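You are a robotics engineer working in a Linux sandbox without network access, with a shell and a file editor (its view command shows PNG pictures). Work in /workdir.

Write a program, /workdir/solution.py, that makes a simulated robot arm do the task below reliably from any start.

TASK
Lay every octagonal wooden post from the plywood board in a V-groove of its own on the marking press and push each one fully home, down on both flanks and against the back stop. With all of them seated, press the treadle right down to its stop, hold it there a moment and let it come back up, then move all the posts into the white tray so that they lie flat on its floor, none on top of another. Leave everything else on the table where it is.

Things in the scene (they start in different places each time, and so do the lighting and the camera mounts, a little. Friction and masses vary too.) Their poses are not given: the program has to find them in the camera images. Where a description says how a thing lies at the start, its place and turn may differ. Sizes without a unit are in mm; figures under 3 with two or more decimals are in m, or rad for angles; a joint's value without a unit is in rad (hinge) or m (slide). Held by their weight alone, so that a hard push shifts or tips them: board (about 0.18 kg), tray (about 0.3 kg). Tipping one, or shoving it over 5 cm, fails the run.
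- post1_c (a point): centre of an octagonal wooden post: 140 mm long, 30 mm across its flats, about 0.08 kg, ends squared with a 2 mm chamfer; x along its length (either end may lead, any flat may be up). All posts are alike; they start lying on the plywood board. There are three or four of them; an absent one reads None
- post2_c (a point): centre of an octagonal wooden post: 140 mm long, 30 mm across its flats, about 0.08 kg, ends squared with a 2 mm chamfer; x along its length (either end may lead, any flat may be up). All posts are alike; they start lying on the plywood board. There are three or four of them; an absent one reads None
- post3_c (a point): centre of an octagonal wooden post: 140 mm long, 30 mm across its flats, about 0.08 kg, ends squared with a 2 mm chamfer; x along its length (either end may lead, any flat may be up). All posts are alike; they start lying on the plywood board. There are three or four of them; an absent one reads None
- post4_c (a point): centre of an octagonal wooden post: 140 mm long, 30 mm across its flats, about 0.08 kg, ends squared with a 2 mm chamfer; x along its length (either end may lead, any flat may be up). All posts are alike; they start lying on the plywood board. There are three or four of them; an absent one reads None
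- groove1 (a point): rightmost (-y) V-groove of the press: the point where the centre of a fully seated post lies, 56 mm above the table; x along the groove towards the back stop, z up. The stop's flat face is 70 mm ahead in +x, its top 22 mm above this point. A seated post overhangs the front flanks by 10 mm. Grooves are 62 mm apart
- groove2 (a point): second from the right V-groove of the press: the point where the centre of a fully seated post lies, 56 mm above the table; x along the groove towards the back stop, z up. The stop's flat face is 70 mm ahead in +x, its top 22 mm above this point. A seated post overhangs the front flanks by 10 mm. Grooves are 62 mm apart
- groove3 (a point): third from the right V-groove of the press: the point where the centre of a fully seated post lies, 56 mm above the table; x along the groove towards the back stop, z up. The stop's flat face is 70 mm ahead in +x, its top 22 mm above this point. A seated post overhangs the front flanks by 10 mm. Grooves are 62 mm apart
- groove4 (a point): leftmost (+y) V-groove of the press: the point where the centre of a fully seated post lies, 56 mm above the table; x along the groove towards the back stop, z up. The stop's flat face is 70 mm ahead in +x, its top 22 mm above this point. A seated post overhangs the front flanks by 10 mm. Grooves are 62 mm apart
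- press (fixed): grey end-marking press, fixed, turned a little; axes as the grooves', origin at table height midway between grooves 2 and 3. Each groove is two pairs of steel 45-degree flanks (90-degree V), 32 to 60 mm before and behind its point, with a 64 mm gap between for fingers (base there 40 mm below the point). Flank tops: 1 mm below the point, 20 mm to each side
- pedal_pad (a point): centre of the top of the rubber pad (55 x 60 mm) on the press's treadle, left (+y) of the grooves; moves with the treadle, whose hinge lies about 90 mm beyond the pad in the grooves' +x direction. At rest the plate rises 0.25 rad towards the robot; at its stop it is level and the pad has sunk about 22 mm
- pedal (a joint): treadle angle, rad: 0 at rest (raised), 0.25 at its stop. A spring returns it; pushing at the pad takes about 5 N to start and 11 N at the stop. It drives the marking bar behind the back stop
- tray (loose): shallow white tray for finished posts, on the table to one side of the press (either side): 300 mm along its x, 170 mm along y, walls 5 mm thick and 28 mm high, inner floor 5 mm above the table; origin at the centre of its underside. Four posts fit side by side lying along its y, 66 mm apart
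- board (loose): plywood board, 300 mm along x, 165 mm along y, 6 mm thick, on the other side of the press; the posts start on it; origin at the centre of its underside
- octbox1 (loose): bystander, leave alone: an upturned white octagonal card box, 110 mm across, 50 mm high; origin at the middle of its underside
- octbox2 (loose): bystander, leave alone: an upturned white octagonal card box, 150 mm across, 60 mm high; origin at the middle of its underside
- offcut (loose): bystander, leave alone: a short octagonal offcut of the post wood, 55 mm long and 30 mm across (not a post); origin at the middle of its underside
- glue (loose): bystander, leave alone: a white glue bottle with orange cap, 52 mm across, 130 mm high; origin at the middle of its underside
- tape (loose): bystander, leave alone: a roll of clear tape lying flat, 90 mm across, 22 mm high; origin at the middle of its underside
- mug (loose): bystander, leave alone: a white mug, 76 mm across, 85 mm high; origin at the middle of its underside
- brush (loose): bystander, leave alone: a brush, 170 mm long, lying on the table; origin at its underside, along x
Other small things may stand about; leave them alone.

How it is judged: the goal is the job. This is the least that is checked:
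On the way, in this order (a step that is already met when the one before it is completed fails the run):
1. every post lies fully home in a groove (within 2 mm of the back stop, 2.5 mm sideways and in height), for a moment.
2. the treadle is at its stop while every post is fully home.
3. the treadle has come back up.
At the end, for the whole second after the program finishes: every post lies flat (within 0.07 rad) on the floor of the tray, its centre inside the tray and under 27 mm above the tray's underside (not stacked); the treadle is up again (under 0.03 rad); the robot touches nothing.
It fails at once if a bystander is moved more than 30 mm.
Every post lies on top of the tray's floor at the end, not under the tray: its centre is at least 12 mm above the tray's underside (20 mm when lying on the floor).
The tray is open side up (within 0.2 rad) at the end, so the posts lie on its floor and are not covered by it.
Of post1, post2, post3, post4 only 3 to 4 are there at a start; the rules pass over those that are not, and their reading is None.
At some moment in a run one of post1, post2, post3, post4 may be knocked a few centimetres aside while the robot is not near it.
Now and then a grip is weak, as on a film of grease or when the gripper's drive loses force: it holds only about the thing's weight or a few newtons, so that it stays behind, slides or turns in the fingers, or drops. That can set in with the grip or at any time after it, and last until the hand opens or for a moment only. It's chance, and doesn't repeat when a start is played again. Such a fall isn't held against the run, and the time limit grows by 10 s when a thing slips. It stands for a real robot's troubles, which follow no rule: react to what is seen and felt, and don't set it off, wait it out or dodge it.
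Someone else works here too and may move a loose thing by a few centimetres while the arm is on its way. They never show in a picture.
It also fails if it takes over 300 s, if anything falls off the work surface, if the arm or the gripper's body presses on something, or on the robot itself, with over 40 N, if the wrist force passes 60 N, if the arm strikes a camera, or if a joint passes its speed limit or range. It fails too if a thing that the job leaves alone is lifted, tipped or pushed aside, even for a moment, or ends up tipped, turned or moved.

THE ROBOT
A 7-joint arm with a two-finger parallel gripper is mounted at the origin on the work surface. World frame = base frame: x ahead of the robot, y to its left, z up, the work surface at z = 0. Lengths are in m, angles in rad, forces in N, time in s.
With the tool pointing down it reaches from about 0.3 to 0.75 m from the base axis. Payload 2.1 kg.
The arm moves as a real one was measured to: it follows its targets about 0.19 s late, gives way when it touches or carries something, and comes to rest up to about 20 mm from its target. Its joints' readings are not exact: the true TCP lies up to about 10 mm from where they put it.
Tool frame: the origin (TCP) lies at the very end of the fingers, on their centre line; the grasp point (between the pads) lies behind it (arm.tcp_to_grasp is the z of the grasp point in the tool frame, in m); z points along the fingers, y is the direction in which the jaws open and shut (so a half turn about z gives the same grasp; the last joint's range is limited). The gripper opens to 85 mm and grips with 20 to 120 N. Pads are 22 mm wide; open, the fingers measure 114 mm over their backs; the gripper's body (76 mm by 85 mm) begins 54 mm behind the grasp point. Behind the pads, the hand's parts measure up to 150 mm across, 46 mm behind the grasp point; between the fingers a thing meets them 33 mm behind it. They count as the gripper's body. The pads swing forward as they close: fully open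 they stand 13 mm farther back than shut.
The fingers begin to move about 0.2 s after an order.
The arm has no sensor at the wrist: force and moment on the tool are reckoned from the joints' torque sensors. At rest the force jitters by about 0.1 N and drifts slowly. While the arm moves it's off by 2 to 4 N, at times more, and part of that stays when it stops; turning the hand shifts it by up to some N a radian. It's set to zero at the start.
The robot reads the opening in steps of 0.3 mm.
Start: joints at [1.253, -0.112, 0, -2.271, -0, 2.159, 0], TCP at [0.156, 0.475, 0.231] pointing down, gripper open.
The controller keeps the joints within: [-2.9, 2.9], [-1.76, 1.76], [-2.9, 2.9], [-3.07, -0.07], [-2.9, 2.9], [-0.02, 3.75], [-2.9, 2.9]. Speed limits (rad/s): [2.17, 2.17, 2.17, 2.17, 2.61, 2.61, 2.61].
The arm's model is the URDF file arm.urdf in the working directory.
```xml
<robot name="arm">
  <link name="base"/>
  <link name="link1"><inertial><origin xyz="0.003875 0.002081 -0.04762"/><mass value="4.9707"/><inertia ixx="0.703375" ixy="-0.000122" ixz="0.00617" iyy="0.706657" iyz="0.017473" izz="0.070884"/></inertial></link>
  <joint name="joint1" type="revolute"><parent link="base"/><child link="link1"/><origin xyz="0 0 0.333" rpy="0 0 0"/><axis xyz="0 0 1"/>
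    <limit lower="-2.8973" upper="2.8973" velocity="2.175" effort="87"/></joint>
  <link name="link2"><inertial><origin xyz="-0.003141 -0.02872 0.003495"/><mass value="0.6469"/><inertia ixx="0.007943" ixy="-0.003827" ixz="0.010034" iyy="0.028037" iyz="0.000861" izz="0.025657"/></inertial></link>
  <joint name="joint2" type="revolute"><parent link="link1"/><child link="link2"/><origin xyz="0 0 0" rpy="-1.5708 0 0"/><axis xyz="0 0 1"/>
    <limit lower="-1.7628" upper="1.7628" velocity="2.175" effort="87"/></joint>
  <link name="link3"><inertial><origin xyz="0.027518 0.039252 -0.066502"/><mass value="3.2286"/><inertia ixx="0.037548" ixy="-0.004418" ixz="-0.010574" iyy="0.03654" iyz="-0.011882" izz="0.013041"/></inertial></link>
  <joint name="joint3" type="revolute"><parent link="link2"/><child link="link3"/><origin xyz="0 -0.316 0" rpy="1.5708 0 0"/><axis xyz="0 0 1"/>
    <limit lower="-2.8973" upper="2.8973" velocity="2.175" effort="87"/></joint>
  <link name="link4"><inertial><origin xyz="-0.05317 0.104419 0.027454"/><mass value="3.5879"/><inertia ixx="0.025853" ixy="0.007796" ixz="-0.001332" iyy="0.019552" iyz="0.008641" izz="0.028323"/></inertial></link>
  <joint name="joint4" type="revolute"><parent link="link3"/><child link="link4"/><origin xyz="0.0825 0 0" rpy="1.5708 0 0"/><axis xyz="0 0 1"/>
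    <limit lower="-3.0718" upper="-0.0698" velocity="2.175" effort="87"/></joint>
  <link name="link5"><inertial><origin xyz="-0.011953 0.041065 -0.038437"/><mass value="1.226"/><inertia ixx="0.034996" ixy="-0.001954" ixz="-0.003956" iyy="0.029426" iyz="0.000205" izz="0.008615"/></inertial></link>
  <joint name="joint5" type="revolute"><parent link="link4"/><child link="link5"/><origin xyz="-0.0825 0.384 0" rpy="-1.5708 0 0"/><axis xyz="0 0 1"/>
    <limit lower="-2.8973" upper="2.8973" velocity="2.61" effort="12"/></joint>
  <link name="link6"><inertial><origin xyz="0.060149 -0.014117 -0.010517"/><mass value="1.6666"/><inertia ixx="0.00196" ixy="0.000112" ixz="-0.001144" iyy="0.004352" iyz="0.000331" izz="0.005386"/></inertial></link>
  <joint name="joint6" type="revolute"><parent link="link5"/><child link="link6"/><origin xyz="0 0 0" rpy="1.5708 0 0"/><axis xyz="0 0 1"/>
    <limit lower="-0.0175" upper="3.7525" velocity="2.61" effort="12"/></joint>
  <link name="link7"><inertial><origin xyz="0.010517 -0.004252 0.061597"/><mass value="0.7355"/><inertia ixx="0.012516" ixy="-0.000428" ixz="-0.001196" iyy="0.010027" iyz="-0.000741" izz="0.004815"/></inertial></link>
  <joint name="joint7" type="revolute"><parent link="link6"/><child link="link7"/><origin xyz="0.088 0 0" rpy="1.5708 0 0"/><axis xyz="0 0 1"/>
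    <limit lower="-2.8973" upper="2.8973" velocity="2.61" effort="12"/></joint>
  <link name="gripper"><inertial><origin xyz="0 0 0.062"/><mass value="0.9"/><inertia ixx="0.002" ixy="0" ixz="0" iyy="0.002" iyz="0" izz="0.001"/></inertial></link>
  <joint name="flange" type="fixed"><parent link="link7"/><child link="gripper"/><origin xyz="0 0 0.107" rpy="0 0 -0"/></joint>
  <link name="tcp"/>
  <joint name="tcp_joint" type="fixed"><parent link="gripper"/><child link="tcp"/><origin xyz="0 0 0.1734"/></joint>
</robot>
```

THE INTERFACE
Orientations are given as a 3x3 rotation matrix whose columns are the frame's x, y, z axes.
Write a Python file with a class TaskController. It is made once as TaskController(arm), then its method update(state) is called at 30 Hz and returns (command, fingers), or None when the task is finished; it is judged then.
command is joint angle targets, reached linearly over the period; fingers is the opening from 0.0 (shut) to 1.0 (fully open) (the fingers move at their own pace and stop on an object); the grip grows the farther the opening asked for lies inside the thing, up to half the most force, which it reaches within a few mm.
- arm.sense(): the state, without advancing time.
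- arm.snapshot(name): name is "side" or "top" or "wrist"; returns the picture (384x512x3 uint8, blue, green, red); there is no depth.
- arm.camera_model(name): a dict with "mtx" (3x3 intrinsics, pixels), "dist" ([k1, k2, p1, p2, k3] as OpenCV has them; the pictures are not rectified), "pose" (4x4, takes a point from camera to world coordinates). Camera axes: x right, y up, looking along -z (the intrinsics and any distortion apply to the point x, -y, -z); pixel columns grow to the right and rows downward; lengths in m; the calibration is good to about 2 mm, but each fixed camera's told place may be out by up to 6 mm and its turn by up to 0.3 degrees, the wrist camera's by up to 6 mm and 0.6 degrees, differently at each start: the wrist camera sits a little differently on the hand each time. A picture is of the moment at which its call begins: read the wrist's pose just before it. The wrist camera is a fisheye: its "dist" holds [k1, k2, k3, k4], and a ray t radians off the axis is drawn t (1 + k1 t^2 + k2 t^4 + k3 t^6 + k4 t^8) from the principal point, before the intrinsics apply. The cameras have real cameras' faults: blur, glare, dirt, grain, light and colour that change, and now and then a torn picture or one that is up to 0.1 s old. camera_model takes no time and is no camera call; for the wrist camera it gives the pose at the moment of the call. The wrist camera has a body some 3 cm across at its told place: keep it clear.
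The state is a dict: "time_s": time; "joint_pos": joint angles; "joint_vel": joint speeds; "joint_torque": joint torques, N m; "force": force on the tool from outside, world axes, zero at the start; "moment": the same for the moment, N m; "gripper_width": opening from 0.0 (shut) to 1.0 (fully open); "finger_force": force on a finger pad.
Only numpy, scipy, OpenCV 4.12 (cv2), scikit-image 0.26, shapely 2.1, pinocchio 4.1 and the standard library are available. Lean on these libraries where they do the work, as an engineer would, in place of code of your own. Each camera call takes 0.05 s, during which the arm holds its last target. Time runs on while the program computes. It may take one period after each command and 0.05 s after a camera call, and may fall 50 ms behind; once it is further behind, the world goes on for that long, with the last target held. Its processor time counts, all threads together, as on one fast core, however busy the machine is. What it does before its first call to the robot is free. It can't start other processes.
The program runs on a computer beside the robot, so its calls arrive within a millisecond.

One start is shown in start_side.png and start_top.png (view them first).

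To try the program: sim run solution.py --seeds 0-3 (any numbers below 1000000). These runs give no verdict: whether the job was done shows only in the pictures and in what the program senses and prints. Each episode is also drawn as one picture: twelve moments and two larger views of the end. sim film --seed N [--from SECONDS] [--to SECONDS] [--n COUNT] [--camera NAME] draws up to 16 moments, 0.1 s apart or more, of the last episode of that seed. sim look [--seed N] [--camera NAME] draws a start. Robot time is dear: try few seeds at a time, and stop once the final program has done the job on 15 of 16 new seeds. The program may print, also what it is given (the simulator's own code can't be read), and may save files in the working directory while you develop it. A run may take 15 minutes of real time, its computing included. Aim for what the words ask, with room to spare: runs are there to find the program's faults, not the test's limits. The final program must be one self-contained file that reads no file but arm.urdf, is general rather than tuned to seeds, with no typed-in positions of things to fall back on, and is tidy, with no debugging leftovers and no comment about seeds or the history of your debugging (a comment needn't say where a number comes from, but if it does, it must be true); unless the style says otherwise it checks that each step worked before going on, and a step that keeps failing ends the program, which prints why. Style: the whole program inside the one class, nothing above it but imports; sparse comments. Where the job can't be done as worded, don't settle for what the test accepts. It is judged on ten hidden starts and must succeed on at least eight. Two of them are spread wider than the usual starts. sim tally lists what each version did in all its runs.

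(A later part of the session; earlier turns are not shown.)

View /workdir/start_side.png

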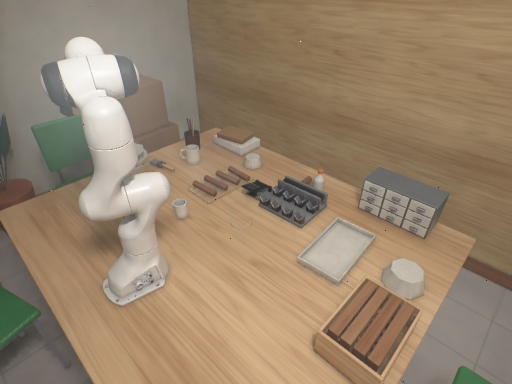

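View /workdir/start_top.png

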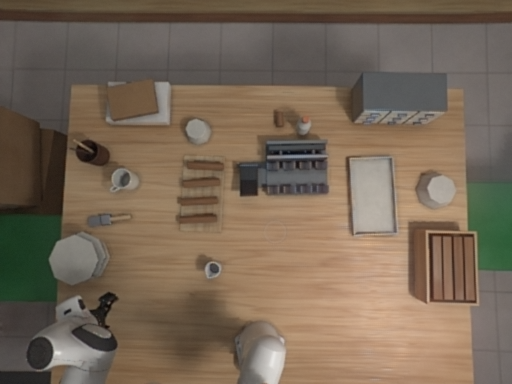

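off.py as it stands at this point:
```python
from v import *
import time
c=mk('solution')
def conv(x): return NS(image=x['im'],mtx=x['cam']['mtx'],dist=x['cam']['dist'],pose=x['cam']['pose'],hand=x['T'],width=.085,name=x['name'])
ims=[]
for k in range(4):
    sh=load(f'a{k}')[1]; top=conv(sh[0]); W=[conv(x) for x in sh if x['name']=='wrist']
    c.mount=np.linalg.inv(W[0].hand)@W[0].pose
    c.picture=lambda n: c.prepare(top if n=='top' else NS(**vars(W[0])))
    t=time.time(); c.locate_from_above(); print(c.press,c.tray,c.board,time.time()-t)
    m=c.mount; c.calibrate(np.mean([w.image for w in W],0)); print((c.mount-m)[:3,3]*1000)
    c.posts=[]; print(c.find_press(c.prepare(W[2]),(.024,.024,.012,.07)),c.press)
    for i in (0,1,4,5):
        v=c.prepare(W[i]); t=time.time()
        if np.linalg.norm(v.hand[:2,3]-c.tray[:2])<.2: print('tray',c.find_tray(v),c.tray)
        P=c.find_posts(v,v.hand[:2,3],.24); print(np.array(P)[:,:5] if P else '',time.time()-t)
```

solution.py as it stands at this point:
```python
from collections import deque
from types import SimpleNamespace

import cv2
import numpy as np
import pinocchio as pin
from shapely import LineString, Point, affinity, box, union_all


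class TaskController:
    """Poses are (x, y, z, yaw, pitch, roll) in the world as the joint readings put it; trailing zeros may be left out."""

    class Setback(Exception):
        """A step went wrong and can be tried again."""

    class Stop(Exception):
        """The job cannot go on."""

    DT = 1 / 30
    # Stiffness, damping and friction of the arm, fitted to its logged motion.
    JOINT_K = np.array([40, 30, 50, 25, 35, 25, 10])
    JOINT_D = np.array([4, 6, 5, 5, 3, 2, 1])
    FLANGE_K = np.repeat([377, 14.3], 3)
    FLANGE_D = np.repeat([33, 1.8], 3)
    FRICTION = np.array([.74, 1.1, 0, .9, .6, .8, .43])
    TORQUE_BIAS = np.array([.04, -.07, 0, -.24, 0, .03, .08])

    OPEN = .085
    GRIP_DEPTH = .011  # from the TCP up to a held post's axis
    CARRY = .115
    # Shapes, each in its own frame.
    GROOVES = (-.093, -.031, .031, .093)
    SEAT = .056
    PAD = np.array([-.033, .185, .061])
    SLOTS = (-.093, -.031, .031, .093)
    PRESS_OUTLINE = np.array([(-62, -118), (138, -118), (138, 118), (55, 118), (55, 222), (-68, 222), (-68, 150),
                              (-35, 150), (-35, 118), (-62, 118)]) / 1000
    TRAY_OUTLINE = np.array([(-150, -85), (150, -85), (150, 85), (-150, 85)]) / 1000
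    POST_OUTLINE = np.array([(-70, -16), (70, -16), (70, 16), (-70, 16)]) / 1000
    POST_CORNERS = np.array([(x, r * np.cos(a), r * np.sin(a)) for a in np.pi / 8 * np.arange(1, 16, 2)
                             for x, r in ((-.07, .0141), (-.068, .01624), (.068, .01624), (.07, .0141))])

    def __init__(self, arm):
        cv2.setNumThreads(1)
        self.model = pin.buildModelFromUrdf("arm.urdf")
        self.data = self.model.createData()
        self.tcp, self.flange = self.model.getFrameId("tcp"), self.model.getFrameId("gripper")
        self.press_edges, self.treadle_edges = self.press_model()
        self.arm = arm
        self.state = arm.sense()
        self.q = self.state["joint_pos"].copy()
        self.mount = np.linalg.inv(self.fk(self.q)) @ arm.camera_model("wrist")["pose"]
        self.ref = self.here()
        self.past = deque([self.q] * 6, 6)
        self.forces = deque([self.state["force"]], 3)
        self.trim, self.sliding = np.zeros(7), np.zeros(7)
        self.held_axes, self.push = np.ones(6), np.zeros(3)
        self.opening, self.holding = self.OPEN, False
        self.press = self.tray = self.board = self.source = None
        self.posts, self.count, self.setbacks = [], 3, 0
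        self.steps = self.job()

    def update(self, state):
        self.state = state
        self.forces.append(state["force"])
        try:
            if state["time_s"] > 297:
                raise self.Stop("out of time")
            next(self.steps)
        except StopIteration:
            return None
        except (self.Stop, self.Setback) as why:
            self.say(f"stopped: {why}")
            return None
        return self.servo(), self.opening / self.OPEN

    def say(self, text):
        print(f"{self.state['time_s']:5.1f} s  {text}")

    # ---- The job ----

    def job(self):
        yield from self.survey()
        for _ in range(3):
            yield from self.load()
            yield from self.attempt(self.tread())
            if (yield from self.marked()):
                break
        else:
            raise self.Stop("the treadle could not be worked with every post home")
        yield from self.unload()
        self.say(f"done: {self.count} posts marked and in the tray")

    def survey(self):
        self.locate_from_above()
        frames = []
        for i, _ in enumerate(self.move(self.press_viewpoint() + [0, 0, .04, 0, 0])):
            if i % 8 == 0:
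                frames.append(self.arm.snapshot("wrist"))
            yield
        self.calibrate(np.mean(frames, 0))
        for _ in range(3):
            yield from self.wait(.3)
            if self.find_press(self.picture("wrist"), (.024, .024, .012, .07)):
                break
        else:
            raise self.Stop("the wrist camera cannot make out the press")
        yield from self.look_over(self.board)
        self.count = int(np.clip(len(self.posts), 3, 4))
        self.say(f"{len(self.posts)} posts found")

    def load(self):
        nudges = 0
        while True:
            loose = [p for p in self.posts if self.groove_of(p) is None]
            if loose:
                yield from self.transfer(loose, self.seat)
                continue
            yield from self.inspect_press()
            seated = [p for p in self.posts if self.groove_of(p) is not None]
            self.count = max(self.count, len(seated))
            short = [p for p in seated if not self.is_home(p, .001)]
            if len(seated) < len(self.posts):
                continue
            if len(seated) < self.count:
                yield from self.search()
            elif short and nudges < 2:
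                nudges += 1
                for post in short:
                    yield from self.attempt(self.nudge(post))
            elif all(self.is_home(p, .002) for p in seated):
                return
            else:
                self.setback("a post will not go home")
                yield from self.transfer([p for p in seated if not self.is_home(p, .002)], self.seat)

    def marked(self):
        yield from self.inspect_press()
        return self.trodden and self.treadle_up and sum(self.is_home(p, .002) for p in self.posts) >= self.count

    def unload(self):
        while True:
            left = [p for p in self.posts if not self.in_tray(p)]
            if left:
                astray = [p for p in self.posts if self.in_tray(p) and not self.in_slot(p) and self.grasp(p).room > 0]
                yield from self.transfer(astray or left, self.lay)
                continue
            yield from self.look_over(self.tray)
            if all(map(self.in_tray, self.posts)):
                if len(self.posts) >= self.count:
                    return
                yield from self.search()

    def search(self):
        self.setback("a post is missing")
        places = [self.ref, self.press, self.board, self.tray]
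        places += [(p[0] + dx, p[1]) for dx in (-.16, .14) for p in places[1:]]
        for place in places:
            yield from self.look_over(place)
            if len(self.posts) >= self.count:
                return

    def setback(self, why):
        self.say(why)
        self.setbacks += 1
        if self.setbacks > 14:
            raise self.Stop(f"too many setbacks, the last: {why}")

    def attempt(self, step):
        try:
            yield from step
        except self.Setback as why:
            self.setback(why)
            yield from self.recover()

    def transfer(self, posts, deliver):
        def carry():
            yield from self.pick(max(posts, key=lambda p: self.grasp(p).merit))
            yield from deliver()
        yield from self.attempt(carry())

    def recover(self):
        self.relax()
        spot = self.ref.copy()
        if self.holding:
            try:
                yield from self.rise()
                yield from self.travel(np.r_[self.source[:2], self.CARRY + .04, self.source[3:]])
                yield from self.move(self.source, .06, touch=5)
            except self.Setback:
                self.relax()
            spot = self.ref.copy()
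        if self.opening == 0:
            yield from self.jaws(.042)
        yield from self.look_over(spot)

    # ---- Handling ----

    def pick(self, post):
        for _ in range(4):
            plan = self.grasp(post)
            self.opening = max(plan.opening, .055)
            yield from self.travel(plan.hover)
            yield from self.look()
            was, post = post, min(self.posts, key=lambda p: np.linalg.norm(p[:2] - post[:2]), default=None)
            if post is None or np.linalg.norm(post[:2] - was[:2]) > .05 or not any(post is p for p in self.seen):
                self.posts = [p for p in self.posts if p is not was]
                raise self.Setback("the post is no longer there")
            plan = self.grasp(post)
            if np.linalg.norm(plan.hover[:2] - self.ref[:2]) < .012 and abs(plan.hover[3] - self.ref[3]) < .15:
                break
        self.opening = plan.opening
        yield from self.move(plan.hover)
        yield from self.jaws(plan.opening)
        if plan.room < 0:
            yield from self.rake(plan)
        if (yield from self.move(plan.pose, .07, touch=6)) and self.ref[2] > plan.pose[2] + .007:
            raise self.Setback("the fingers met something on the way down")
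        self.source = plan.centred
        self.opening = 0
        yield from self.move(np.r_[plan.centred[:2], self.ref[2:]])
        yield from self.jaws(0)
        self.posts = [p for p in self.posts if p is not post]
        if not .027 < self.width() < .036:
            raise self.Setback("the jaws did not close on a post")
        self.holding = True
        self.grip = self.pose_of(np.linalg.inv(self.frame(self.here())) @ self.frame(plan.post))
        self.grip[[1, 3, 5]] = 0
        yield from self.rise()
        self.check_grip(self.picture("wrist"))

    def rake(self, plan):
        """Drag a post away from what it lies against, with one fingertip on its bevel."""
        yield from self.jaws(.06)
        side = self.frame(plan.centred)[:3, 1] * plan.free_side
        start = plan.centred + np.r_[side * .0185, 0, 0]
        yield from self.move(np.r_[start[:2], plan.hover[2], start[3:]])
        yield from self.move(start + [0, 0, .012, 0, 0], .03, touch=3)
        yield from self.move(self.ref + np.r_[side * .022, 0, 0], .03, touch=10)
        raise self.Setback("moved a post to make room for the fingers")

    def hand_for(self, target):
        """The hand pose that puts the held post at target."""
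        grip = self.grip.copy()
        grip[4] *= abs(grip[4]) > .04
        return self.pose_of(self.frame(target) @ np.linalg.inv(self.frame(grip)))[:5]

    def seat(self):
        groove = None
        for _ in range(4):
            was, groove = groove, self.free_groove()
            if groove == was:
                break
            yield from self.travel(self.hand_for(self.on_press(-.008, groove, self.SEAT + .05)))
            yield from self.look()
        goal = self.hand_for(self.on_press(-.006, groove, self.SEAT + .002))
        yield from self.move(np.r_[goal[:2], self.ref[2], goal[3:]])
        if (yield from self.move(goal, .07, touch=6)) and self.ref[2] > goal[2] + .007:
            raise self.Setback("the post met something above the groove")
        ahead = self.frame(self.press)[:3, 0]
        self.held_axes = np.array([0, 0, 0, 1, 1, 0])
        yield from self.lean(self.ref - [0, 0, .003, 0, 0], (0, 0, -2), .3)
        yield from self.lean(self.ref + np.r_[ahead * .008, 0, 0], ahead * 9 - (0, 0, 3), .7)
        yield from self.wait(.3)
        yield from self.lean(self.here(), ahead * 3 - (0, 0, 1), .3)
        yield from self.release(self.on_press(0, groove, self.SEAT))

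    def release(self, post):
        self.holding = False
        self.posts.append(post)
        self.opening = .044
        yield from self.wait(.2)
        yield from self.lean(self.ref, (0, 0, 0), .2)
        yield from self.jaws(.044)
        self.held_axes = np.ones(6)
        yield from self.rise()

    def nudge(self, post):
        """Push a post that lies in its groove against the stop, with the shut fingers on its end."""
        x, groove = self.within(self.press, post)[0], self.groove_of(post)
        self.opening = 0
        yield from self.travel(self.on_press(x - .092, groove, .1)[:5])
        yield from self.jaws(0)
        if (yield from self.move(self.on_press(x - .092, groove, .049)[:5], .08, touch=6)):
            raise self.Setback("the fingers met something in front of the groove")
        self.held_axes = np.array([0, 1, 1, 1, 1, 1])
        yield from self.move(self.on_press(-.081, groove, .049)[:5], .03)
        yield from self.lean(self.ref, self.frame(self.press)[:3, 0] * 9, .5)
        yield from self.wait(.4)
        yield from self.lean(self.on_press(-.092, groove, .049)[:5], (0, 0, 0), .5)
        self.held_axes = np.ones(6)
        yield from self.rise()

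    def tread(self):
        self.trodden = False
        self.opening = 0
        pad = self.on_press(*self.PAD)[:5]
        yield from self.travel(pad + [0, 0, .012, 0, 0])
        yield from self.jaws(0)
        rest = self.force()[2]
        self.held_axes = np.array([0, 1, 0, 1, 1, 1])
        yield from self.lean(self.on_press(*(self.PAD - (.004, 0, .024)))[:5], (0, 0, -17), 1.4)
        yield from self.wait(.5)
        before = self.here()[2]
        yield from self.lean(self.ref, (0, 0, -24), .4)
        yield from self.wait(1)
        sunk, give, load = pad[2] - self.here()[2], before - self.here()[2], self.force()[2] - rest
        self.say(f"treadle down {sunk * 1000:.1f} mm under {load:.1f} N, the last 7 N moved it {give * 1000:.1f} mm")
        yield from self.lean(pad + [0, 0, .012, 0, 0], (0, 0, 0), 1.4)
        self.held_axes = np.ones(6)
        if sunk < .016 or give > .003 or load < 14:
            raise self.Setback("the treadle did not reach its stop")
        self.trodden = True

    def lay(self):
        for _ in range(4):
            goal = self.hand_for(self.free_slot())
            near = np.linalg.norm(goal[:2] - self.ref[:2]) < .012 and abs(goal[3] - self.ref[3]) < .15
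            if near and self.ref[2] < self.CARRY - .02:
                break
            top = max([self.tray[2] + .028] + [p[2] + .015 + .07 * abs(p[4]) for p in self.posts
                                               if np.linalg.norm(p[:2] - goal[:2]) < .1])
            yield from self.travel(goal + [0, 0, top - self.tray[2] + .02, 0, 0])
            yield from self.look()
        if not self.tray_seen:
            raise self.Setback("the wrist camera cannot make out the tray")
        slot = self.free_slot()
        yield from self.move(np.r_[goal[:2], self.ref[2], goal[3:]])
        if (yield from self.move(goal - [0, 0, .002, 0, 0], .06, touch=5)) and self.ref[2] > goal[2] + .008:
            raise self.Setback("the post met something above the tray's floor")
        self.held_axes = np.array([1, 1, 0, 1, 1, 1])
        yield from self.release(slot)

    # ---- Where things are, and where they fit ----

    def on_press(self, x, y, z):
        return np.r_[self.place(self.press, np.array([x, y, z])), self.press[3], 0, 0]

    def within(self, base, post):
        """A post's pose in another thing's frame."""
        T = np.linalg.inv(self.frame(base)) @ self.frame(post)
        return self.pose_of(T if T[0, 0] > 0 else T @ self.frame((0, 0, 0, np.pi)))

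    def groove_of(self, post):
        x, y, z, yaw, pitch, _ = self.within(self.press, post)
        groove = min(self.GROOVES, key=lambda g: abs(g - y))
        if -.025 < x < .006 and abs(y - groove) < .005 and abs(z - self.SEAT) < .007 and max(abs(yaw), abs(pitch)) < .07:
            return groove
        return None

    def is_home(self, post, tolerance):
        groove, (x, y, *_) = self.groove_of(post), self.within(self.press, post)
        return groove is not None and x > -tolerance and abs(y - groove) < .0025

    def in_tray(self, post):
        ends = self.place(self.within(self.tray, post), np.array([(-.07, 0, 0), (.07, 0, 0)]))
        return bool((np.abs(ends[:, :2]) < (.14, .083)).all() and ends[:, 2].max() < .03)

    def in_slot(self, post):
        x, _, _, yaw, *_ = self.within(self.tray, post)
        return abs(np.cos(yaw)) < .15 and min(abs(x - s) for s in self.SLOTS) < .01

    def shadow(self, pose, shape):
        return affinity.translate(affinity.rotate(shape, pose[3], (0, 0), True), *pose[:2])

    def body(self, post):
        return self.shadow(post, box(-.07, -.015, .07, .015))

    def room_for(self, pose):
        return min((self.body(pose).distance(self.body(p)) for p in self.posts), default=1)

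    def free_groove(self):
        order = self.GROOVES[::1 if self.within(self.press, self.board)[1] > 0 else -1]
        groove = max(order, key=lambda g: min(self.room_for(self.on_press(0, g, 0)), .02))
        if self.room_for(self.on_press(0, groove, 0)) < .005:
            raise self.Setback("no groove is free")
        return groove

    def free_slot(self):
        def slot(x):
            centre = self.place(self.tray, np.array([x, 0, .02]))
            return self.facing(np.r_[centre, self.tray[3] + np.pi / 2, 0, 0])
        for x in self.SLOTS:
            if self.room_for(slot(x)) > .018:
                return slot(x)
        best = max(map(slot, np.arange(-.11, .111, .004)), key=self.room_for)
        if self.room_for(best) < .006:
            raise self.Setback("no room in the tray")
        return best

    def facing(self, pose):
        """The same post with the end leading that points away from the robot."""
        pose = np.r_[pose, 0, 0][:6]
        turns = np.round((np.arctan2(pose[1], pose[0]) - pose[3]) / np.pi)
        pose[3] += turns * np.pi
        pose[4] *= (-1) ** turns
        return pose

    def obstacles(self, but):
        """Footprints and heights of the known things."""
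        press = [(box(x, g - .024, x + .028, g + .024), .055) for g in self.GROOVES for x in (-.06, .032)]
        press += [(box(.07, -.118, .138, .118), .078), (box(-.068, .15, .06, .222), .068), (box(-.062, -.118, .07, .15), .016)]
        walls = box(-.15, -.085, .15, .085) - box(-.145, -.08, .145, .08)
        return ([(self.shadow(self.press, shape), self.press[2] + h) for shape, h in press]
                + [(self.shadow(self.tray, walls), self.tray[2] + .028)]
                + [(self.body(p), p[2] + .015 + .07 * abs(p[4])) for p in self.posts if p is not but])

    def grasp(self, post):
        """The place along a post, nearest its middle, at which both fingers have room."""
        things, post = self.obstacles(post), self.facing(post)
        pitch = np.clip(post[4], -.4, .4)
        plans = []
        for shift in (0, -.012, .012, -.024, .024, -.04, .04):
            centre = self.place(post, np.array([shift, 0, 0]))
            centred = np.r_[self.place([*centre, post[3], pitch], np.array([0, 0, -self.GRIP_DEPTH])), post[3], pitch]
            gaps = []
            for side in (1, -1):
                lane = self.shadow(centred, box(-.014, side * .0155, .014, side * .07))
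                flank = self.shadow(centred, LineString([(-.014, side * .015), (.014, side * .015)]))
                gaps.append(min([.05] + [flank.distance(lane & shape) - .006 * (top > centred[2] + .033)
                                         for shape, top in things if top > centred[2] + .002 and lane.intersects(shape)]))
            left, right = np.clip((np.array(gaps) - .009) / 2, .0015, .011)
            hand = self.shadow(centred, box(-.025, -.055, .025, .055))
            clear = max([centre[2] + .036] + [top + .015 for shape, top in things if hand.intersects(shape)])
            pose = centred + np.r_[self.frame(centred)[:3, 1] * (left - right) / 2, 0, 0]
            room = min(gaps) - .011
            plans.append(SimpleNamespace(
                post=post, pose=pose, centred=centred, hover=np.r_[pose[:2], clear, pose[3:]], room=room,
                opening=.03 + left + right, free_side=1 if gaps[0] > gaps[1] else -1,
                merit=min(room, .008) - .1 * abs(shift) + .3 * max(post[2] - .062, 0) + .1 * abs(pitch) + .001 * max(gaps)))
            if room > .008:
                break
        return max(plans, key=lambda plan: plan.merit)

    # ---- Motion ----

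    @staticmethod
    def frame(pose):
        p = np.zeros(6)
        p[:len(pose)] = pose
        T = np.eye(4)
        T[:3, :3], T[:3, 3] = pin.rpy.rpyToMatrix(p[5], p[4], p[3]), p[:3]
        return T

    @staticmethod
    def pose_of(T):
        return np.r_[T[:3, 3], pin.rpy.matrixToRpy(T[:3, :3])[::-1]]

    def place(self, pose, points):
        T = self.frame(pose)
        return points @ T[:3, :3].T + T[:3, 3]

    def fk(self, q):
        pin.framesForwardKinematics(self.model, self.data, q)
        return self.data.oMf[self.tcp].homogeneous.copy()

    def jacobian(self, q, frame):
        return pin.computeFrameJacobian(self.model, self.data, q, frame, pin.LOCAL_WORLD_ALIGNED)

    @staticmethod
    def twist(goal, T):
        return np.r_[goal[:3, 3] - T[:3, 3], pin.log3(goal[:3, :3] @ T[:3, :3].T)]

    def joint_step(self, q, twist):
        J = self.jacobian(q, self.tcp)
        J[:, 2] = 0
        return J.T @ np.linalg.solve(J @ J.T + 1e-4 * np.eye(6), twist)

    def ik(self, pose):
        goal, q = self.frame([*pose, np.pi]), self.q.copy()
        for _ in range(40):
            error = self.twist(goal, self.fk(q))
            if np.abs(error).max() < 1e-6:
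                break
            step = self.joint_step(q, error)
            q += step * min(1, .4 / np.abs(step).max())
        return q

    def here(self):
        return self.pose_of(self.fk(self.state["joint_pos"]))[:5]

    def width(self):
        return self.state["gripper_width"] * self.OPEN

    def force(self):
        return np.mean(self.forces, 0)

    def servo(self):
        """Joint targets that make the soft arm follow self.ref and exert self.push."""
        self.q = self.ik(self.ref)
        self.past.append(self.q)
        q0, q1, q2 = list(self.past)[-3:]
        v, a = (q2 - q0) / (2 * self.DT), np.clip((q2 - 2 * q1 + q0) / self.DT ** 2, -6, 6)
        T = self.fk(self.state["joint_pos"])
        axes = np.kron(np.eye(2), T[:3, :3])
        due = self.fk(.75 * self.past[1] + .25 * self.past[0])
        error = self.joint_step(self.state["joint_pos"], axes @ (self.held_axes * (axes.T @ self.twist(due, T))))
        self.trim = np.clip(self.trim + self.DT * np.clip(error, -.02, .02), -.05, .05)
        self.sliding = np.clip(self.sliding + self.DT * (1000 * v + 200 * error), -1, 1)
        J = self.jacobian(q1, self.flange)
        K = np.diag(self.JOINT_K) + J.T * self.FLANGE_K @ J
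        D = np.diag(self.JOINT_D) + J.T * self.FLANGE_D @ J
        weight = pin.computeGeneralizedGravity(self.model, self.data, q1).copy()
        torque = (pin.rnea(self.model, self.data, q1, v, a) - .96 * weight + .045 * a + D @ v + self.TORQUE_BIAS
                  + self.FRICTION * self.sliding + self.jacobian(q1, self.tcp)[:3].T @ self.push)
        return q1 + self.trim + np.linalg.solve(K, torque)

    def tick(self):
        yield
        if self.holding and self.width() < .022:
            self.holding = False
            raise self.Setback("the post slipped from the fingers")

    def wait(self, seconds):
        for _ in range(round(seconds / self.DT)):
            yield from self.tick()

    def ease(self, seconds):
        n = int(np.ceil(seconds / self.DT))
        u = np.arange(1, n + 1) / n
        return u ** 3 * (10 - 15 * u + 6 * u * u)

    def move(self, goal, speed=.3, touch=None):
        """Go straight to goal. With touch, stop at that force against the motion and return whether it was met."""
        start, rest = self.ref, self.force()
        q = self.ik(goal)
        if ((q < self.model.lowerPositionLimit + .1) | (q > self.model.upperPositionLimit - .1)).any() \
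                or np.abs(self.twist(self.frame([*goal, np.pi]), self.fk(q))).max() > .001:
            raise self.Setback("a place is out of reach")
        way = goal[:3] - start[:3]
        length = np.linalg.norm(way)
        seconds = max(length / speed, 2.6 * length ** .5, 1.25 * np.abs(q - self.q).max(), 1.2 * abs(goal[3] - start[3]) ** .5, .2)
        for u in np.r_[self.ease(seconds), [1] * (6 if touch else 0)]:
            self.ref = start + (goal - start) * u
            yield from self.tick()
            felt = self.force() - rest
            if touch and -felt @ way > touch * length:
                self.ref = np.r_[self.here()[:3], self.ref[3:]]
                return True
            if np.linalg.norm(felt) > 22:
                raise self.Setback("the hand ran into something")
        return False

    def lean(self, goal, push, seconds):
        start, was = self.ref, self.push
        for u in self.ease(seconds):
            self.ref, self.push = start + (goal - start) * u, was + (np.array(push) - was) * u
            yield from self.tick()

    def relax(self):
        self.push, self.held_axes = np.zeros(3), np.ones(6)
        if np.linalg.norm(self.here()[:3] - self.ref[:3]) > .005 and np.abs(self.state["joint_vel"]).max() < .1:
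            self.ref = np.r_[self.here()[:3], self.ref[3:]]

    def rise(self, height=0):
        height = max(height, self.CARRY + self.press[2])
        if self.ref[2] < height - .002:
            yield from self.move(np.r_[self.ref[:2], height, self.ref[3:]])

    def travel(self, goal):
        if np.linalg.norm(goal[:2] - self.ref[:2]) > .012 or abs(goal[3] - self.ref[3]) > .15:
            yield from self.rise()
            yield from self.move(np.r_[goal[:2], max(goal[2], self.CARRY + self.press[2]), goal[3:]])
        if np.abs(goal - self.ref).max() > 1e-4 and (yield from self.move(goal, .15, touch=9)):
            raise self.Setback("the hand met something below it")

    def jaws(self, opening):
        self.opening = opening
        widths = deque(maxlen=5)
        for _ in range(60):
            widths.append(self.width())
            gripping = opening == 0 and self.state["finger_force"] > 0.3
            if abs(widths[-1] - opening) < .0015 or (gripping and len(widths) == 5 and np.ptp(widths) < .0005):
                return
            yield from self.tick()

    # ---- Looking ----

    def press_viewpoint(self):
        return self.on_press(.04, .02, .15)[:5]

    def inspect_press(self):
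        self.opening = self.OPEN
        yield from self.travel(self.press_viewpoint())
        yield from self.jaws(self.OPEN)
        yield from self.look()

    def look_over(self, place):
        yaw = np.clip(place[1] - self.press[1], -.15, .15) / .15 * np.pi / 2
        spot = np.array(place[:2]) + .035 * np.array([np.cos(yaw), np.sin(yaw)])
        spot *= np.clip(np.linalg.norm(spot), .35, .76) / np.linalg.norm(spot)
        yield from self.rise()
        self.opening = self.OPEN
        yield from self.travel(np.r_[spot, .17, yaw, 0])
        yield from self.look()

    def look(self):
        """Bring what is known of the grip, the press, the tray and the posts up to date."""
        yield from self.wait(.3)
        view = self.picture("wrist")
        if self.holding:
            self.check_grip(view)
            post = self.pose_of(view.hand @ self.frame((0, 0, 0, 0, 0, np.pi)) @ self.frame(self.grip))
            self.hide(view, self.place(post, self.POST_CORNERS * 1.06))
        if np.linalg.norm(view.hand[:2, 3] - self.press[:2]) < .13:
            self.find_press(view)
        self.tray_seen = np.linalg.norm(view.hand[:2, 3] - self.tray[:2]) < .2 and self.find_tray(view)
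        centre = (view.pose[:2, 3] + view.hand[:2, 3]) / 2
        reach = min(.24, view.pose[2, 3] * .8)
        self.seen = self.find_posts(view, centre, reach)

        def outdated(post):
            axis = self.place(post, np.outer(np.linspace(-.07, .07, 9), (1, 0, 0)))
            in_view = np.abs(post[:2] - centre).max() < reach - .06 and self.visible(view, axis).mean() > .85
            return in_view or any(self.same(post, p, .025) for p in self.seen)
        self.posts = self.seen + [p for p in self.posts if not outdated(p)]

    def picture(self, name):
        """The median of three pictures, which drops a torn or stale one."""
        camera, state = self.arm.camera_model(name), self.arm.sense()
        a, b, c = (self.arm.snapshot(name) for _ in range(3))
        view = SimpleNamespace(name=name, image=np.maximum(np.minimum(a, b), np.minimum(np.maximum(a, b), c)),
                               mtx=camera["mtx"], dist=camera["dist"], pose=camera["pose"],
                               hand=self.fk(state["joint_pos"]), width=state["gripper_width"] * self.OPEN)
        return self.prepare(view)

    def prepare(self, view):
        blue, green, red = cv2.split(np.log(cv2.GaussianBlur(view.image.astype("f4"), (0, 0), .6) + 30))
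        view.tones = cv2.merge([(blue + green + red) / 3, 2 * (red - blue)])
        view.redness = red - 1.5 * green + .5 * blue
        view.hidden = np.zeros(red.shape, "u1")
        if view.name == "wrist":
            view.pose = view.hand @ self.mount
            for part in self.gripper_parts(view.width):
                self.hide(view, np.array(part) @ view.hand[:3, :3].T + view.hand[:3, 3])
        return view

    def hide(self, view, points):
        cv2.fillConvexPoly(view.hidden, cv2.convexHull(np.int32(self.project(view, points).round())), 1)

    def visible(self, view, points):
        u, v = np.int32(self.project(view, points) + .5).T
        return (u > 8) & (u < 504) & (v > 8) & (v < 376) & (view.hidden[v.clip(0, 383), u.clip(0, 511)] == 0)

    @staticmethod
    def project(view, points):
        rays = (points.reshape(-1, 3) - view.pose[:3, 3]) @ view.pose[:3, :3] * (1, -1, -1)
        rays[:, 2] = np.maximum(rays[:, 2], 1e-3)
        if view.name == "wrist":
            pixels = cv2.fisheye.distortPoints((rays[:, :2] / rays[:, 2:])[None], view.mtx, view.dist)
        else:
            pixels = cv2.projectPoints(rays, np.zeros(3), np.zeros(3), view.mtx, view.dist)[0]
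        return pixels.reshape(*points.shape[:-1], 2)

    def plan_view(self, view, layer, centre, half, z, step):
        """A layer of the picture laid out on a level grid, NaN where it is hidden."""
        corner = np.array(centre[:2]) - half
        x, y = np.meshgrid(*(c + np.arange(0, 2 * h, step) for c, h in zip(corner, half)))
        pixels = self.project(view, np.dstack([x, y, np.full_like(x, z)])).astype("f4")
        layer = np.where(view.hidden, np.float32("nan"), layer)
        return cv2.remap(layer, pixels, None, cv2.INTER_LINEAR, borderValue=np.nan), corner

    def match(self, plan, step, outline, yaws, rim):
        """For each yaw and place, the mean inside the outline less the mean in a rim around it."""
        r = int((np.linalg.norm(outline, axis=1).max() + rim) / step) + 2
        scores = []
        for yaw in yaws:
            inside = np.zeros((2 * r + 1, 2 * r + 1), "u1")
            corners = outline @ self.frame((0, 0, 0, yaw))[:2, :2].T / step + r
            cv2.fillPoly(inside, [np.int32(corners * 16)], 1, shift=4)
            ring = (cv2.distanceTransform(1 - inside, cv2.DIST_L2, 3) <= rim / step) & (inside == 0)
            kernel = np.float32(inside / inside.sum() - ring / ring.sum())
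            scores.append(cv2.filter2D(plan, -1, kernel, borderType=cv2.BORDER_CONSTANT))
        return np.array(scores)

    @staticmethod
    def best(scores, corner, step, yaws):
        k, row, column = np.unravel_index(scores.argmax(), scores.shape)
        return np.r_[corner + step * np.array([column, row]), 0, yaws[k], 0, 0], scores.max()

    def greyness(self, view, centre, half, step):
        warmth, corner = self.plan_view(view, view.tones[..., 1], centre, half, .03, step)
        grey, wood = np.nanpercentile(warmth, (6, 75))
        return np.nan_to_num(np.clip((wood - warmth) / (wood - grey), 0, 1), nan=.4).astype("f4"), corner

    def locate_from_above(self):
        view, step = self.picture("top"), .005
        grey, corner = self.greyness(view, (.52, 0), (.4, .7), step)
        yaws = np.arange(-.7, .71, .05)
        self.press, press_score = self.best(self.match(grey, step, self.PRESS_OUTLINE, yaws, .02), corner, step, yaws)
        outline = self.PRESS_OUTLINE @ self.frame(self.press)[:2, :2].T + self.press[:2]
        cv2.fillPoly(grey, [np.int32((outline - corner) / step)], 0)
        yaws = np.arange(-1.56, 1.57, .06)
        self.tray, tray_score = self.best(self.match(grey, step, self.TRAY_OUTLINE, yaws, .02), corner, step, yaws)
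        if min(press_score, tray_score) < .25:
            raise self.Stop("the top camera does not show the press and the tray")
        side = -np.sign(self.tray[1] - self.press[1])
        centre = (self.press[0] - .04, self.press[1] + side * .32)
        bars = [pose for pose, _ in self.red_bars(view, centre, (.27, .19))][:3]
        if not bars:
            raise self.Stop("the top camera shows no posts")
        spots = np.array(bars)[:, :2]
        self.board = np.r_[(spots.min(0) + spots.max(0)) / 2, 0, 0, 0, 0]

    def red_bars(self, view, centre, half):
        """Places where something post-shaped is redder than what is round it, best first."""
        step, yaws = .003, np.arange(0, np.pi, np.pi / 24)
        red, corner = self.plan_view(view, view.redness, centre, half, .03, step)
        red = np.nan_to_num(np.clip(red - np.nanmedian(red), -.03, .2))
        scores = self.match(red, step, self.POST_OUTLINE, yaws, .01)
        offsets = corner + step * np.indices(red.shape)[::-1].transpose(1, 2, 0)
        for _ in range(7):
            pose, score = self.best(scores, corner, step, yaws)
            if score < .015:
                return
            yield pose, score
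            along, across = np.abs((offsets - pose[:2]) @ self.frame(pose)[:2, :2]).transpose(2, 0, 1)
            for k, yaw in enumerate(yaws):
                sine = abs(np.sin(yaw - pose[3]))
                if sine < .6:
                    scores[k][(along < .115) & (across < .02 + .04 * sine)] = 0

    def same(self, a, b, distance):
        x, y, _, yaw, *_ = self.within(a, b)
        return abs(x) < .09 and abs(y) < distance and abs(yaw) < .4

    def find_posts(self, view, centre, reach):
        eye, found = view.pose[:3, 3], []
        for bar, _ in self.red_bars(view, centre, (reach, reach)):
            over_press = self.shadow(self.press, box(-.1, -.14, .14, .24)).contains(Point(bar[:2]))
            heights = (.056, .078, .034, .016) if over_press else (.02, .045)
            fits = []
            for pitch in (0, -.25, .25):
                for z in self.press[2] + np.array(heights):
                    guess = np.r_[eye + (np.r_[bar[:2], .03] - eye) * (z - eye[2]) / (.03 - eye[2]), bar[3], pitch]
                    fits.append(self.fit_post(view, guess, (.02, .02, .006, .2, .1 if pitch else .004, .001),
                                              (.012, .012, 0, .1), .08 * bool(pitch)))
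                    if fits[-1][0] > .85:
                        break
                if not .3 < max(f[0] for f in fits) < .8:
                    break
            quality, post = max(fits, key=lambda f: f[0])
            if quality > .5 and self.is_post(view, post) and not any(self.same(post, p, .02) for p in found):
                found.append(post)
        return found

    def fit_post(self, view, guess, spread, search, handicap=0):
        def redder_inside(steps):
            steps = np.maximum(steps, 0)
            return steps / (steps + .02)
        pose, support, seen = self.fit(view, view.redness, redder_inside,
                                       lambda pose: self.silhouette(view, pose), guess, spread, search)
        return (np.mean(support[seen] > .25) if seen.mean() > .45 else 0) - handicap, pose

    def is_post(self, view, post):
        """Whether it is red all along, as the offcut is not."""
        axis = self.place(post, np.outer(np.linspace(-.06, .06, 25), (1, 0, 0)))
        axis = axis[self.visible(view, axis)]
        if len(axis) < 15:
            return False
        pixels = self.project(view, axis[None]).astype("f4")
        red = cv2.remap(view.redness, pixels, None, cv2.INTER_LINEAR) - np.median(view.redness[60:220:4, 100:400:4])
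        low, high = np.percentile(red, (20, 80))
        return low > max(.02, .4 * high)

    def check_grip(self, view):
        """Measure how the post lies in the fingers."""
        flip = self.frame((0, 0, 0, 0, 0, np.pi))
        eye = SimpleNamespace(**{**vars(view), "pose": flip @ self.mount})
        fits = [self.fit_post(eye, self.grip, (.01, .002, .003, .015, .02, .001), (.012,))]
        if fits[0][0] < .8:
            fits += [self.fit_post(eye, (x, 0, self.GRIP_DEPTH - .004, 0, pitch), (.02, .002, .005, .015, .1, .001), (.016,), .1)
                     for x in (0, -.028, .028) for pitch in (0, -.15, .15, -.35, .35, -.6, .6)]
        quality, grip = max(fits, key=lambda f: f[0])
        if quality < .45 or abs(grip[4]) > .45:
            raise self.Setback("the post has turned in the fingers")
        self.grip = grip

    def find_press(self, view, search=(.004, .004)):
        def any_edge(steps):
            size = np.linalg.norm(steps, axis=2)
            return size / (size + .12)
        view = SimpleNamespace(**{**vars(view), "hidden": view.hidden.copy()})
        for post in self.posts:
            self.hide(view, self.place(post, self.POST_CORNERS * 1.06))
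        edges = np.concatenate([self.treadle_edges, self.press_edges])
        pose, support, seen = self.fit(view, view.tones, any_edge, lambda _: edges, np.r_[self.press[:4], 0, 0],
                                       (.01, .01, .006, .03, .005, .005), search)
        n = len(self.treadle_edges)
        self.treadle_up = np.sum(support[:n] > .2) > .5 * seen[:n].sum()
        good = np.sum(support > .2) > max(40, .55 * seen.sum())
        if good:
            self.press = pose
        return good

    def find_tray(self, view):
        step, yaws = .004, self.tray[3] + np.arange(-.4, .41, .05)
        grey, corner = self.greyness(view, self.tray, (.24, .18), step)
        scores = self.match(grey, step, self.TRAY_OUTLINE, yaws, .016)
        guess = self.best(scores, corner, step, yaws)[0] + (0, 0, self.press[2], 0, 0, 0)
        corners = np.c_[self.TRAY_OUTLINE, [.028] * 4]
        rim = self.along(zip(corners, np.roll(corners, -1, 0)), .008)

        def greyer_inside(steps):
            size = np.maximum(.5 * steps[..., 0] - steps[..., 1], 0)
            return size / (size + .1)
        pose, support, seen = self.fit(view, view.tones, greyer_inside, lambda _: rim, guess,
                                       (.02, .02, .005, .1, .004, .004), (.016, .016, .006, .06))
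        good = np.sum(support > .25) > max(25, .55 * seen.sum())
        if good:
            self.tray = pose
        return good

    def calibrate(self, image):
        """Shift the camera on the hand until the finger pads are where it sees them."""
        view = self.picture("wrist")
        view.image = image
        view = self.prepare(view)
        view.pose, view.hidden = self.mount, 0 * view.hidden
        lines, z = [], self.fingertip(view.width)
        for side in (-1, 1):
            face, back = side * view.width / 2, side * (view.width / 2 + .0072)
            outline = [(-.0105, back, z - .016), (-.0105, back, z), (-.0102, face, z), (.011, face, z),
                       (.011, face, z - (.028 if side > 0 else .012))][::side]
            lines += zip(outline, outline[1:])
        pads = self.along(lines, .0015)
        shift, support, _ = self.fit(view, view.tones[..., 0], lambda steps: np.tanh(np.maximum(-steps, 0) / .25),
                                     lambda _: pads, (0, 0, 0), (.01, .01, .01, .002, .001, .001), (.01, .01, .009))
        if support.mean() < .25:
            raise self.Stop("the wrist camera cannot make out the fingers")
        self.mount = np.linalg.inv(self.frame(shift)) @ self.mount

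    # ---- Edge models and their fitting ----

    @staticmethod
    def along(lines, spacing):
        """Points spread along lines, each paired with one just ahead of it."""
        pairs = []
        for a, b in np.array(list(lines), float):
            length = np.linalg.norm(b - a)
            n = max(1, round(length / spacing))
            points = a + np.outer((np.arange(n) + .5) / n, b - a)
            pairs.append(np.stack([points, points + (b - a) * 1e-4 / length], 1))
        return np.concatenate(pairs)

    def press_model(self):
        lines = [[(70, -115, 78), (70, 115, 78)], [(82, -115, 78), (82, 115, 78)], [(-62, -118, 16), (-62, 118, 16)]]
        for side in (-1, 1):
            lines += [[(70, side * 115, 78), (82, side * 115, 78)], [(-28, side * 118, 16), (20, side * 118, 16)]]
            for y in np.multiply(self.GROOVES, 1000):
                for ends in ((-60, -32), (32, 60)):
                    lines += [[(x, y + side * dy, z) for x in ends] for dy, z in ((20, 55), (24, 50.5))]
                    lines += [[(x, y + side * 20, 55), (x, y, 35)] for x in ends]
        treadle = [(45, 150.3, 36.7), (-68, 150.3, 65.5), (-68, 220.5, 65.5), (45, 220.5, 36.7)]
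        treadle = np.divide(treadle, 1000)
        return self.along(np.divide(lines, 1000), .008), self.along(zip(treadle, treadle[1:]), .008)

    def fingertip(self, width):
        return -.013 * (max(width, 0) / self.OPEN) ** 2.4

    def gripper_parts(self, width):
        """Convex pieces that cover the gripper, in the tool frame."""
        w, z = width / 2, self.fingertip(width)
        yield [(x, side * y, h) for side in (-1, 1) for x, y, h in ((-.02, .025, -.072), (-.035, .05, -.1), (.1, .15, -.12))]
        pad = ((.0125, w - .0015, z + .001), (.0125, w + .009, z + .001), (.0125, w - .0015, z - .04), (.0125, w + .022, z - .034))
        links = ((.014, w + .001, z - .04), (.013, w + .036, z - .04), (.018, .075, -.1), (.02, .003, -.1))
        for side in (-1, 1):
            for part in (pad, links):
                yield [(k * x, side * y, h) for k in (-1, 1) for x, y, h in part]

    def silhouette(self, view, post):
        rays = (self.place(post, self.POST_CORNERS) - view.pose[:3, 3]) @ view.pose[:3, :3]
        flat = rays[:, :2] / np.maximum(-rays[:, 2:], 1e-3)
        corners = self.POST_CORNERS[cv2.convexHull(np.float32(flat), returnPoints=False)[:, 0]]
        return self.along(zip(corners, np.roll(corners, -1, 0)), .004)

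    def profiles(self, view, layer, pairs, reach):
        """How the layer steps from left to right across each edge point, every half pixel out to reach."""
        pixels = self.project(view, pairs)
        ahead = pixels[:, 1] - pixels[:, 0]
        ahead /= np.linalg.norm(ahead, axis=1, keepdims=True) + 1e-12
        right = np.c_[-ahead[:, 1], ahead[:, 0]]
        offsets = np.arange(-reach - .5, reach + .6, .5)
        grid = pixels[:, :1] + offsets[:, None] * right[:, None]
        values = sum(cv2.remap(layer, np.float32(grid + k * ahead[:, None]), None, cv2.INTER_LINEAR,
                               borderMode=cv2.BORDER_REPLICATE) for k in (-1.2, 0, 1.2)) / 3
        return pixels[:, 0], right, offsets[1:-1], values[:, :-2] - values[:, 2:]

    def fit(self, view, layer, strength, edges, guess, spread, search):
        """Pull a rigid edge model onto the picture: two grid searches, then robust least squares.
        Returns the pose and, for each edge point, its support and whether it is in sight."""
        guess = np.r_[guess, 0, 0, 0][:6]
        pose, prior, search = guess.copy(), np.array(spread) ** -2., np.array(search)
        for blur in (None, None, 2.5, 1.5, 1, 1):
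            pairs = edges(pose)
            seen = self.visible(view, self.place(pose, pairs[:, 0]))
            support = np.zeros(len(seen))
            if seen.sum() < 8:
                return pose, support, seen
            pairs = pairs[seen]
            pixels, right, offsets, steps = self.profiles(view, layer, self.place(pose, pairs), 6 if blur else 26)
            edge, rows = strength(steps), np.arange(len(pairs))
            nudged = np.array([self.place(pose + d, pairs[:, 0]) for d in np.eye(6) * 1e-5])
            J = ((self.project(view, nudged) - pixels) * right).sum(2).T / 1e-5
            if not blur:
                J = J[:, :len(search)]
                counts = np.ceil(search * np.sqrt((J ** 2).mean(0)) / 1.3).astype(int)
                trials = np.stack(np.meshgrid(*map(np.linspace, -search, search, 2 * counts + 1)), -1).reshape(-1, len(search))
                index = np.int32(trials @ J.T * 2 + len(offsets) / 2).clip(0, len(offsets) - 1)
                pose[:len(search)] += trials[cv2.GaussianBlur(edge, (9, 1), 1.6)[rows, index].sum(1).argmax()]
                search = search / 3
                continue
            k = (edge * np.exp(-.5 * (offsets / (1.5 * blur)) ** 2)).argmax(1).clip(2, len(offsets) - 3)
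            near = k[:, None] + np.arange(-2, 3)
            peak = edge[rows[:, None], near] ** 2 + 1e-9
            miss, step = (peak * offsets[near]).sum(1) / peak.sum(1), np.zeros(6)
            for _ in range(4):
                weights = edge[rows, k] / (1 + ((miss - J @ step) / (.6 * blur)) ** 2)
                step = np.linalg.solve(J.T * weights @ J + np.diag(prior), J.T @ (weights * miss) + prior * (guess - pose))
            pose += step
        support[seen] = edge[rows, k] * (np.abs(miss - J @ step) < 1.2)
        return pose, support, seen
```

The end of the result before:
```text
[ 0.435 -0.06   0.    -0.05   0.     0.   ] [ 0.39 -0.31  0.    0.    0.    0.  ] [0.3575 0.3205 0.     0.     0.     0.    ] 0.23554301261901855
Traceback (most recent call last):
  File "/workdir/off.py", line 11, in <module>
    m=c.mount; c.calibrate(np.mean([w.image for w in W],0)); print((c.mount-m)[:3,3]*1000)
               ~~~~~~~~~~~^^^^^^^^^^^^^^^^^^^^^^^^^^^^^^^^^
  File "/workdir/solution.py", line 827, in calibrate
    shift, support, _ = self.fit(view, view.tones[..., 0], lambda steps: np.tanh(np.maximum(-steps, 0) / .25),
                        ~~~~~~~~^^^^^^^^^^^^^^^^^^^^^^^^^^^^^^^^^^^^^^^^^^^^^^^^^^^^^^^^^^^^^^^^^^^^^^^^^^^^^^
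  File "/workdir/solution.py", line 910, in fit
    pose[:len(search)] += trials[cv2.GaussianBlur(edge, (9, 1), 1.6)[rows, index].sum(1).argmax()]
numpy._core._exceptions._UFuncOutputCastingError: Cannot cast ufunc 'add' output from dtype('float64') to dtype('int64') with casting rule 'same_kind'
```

```bash
cd /workdir; sed -i 's/guess = np.r_\[guess, 0, 0, 0\]\[:6\]/guess = np.r_[guess, 0., 0., 0.][:6]/; s/\[::side\]/[::-side]/' solution.py; python3 off.py; wc solution.py
```

```text
[ 0.435 -0.06   0.    -0.05   0.     0.   ] [ 0.39 -0.31  0.    0.    0.    0.  ] [0.3575 0.3205 0.     0.     0.     0.    ] 0.23893499374389648
[-0.922  -3.292   3.3819]
True [ 0.4394 -0.0719  0.0007 -0.085  -0.0008 -0.0019]
[[ 0.4438  0.3089  0.0206  1.5609 -0.0001]
 [ 0.3715  0.3207  0.0199  1.6326 -0.0002]
 [ 0.5128  0.3246  0.0208  1.6211 -0.0002]
 [ 0.2956  0.3142  0.0199  1.5119 -0.0001]] 0.18488478660583496
[[ 0.3697  0.32    0.0165  1.6403  0.    ]
 [ 0.5117  0.3228  0.0233  1.6233 -0.0004]
 [ 0.2946  0.3145  0.0186  1.5055 -0.0003]
 [ 0.4428  0.3093  0.0215  1.5647 -0.0002]] 0.1831059455871582
tray True [ 0.3957 -0.3283  0.0028 -0.007  -0.0009 -0.0007]
 0.40461111068725586
tray True [ 0.3956 -0.3279  0.0023 -0.006  -0.0015 -0.001 ]
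 0.3970763683319092
[ 0.585 -0.125  0.    -0.15   0.     0.   ] [ 0.515 -0.37   0.    -0.06   0.     0.   ] [0.503  0.2765 0.     0.     0.     0.    ] 0.2185680866241455
[-1.6407  2.5843  4.4465]
True [ 0.5737 -0.1284  0.0047 -0.173  -0.0028 -0.0022]
[[ 0.5413  0.2715  0.0261  1.5903 -0.0003]
 [ 0.4754  0.264   0.0254  1.4752 -0.0001]
 [ 0.6154  0.2782  0.0271  1.604  -0.    ]
 [ 0.3989  0.2732  0.0234  1.6416 -0.    ]] 0.15201687812805176
[[ 0.5401  0.2717  0.0258  1.5919 -0.0005]
 [ 0.4744  0.264   0.0254  1.4763 -0.0001]
 [ 0.3977  0.273   0.0226  1.6433 -0.    ]
 [ 0.6169  0.2779  0.022   1.6054 -0.    ]] 0.15436768531799316
tray True [ 0.5089 -0.3821  0.0051 -0.0882  0.0008 -0.0035]
[[ 0.7339 -0.3418  0.0282  1.475   0.0001]
 [ 0.6815 -0.2821  0.0277 -0.084  -0.0001]
 [ 0.4943 -0.1758  0.0802  1.5278 -0.2388]] 0.30588507652282715
tray True [ 0.5094 -0.3799  0.0027 -0.0868  0.0004 -0.0009]
[[ 0.7312 -0.3394  0.027   1.5387 -0.    ]
 [ 0.3392 -0.3498  0.0245  1.293  -0.3073]
 [ 0.4995 -0.1462  0.0371  1.397   0.    ]] 0.36542654037475586
[ 0.56 -0.03  0.   -0.15  0.    0.  ] [ 0.51  -0.285  0.    -0.06   0.     0.   ] [0.4675 0.3565 0.     0.     0.     0.    ] 0.21732330322265625
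[-2.2284  1.5135  0.8511]
True [ 0.5548 -0.032   0.0039 -0.1578 -0.0009  0.002 ]
[[ 0.6164  0.3444  0.0254  1.3961 -0.0003]
 [ 0.5411  0.3601  0.0245  1.4429 -0.0002]
 [ 0.4714  0.3553  0.0254  1.4501 -0.0002]] 0.13875555992126465
[[ 0.471   0.3558  0.0221  1.4515  0.    ]
 [ 0.5414  0.3603  0.0213  1.4435 -0.    ]] 0.13817572593688965
tray True [ 0.5106 -0.2961  0.0031 -0.079  -0.0007 -0.0005]
 0.17881059646606445
tray True [ 0.5266 -0.3055  0.0031 -0.0771 -0.0015 -0.0007]
 0.13036894798278809
[ 0.635 -0.045  0.    -0.1    0.     0.   ] [0.54  0.345 0.    0.    0.    0.   ] [ 0.541  -0.3045  0.      0.      0.      0.    ] 0.21929693222045898
[2.1365 0.9344 5.2979]
True [ 0.6293 -0.0478  0.0026 -0.1243 -0.0019 -0.0002]
tray True [ 0.5417  0.3694  0.0043 -0.0411 -0.0007  0.0001]
 0.1274876594543457
tray True [ 0.5413  0.3694  0.0037 -0.0399 -0.     -0.    ]
 0.12583303451538086
[[ 0.6508 -0.3039  0.0236  1.6132  0.0002]
 [ 0.5878 -0.3147  0.0238  1.6411  0.0002]
 [ 0.4392 -0.3183  0.0242  1.5165  0.0003]
 [ 0.5114 -0.3111  0.0253  1.6857  0.0001]] 0.16041922569274902
[[ 0.6505 -0.303   0.0241  1.6173  0.0004]
 [ 0.5888 -0.3133  0.0203  1.6416  0.0001]
 [ 0.4399 -0.3176  0.0249  1.5179  0.0004]
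 [ 0.5117 -0.3101  0.0251  1.6887  0.0002]] 0.09784698486328125
  922  5242 45076 solution.py
```

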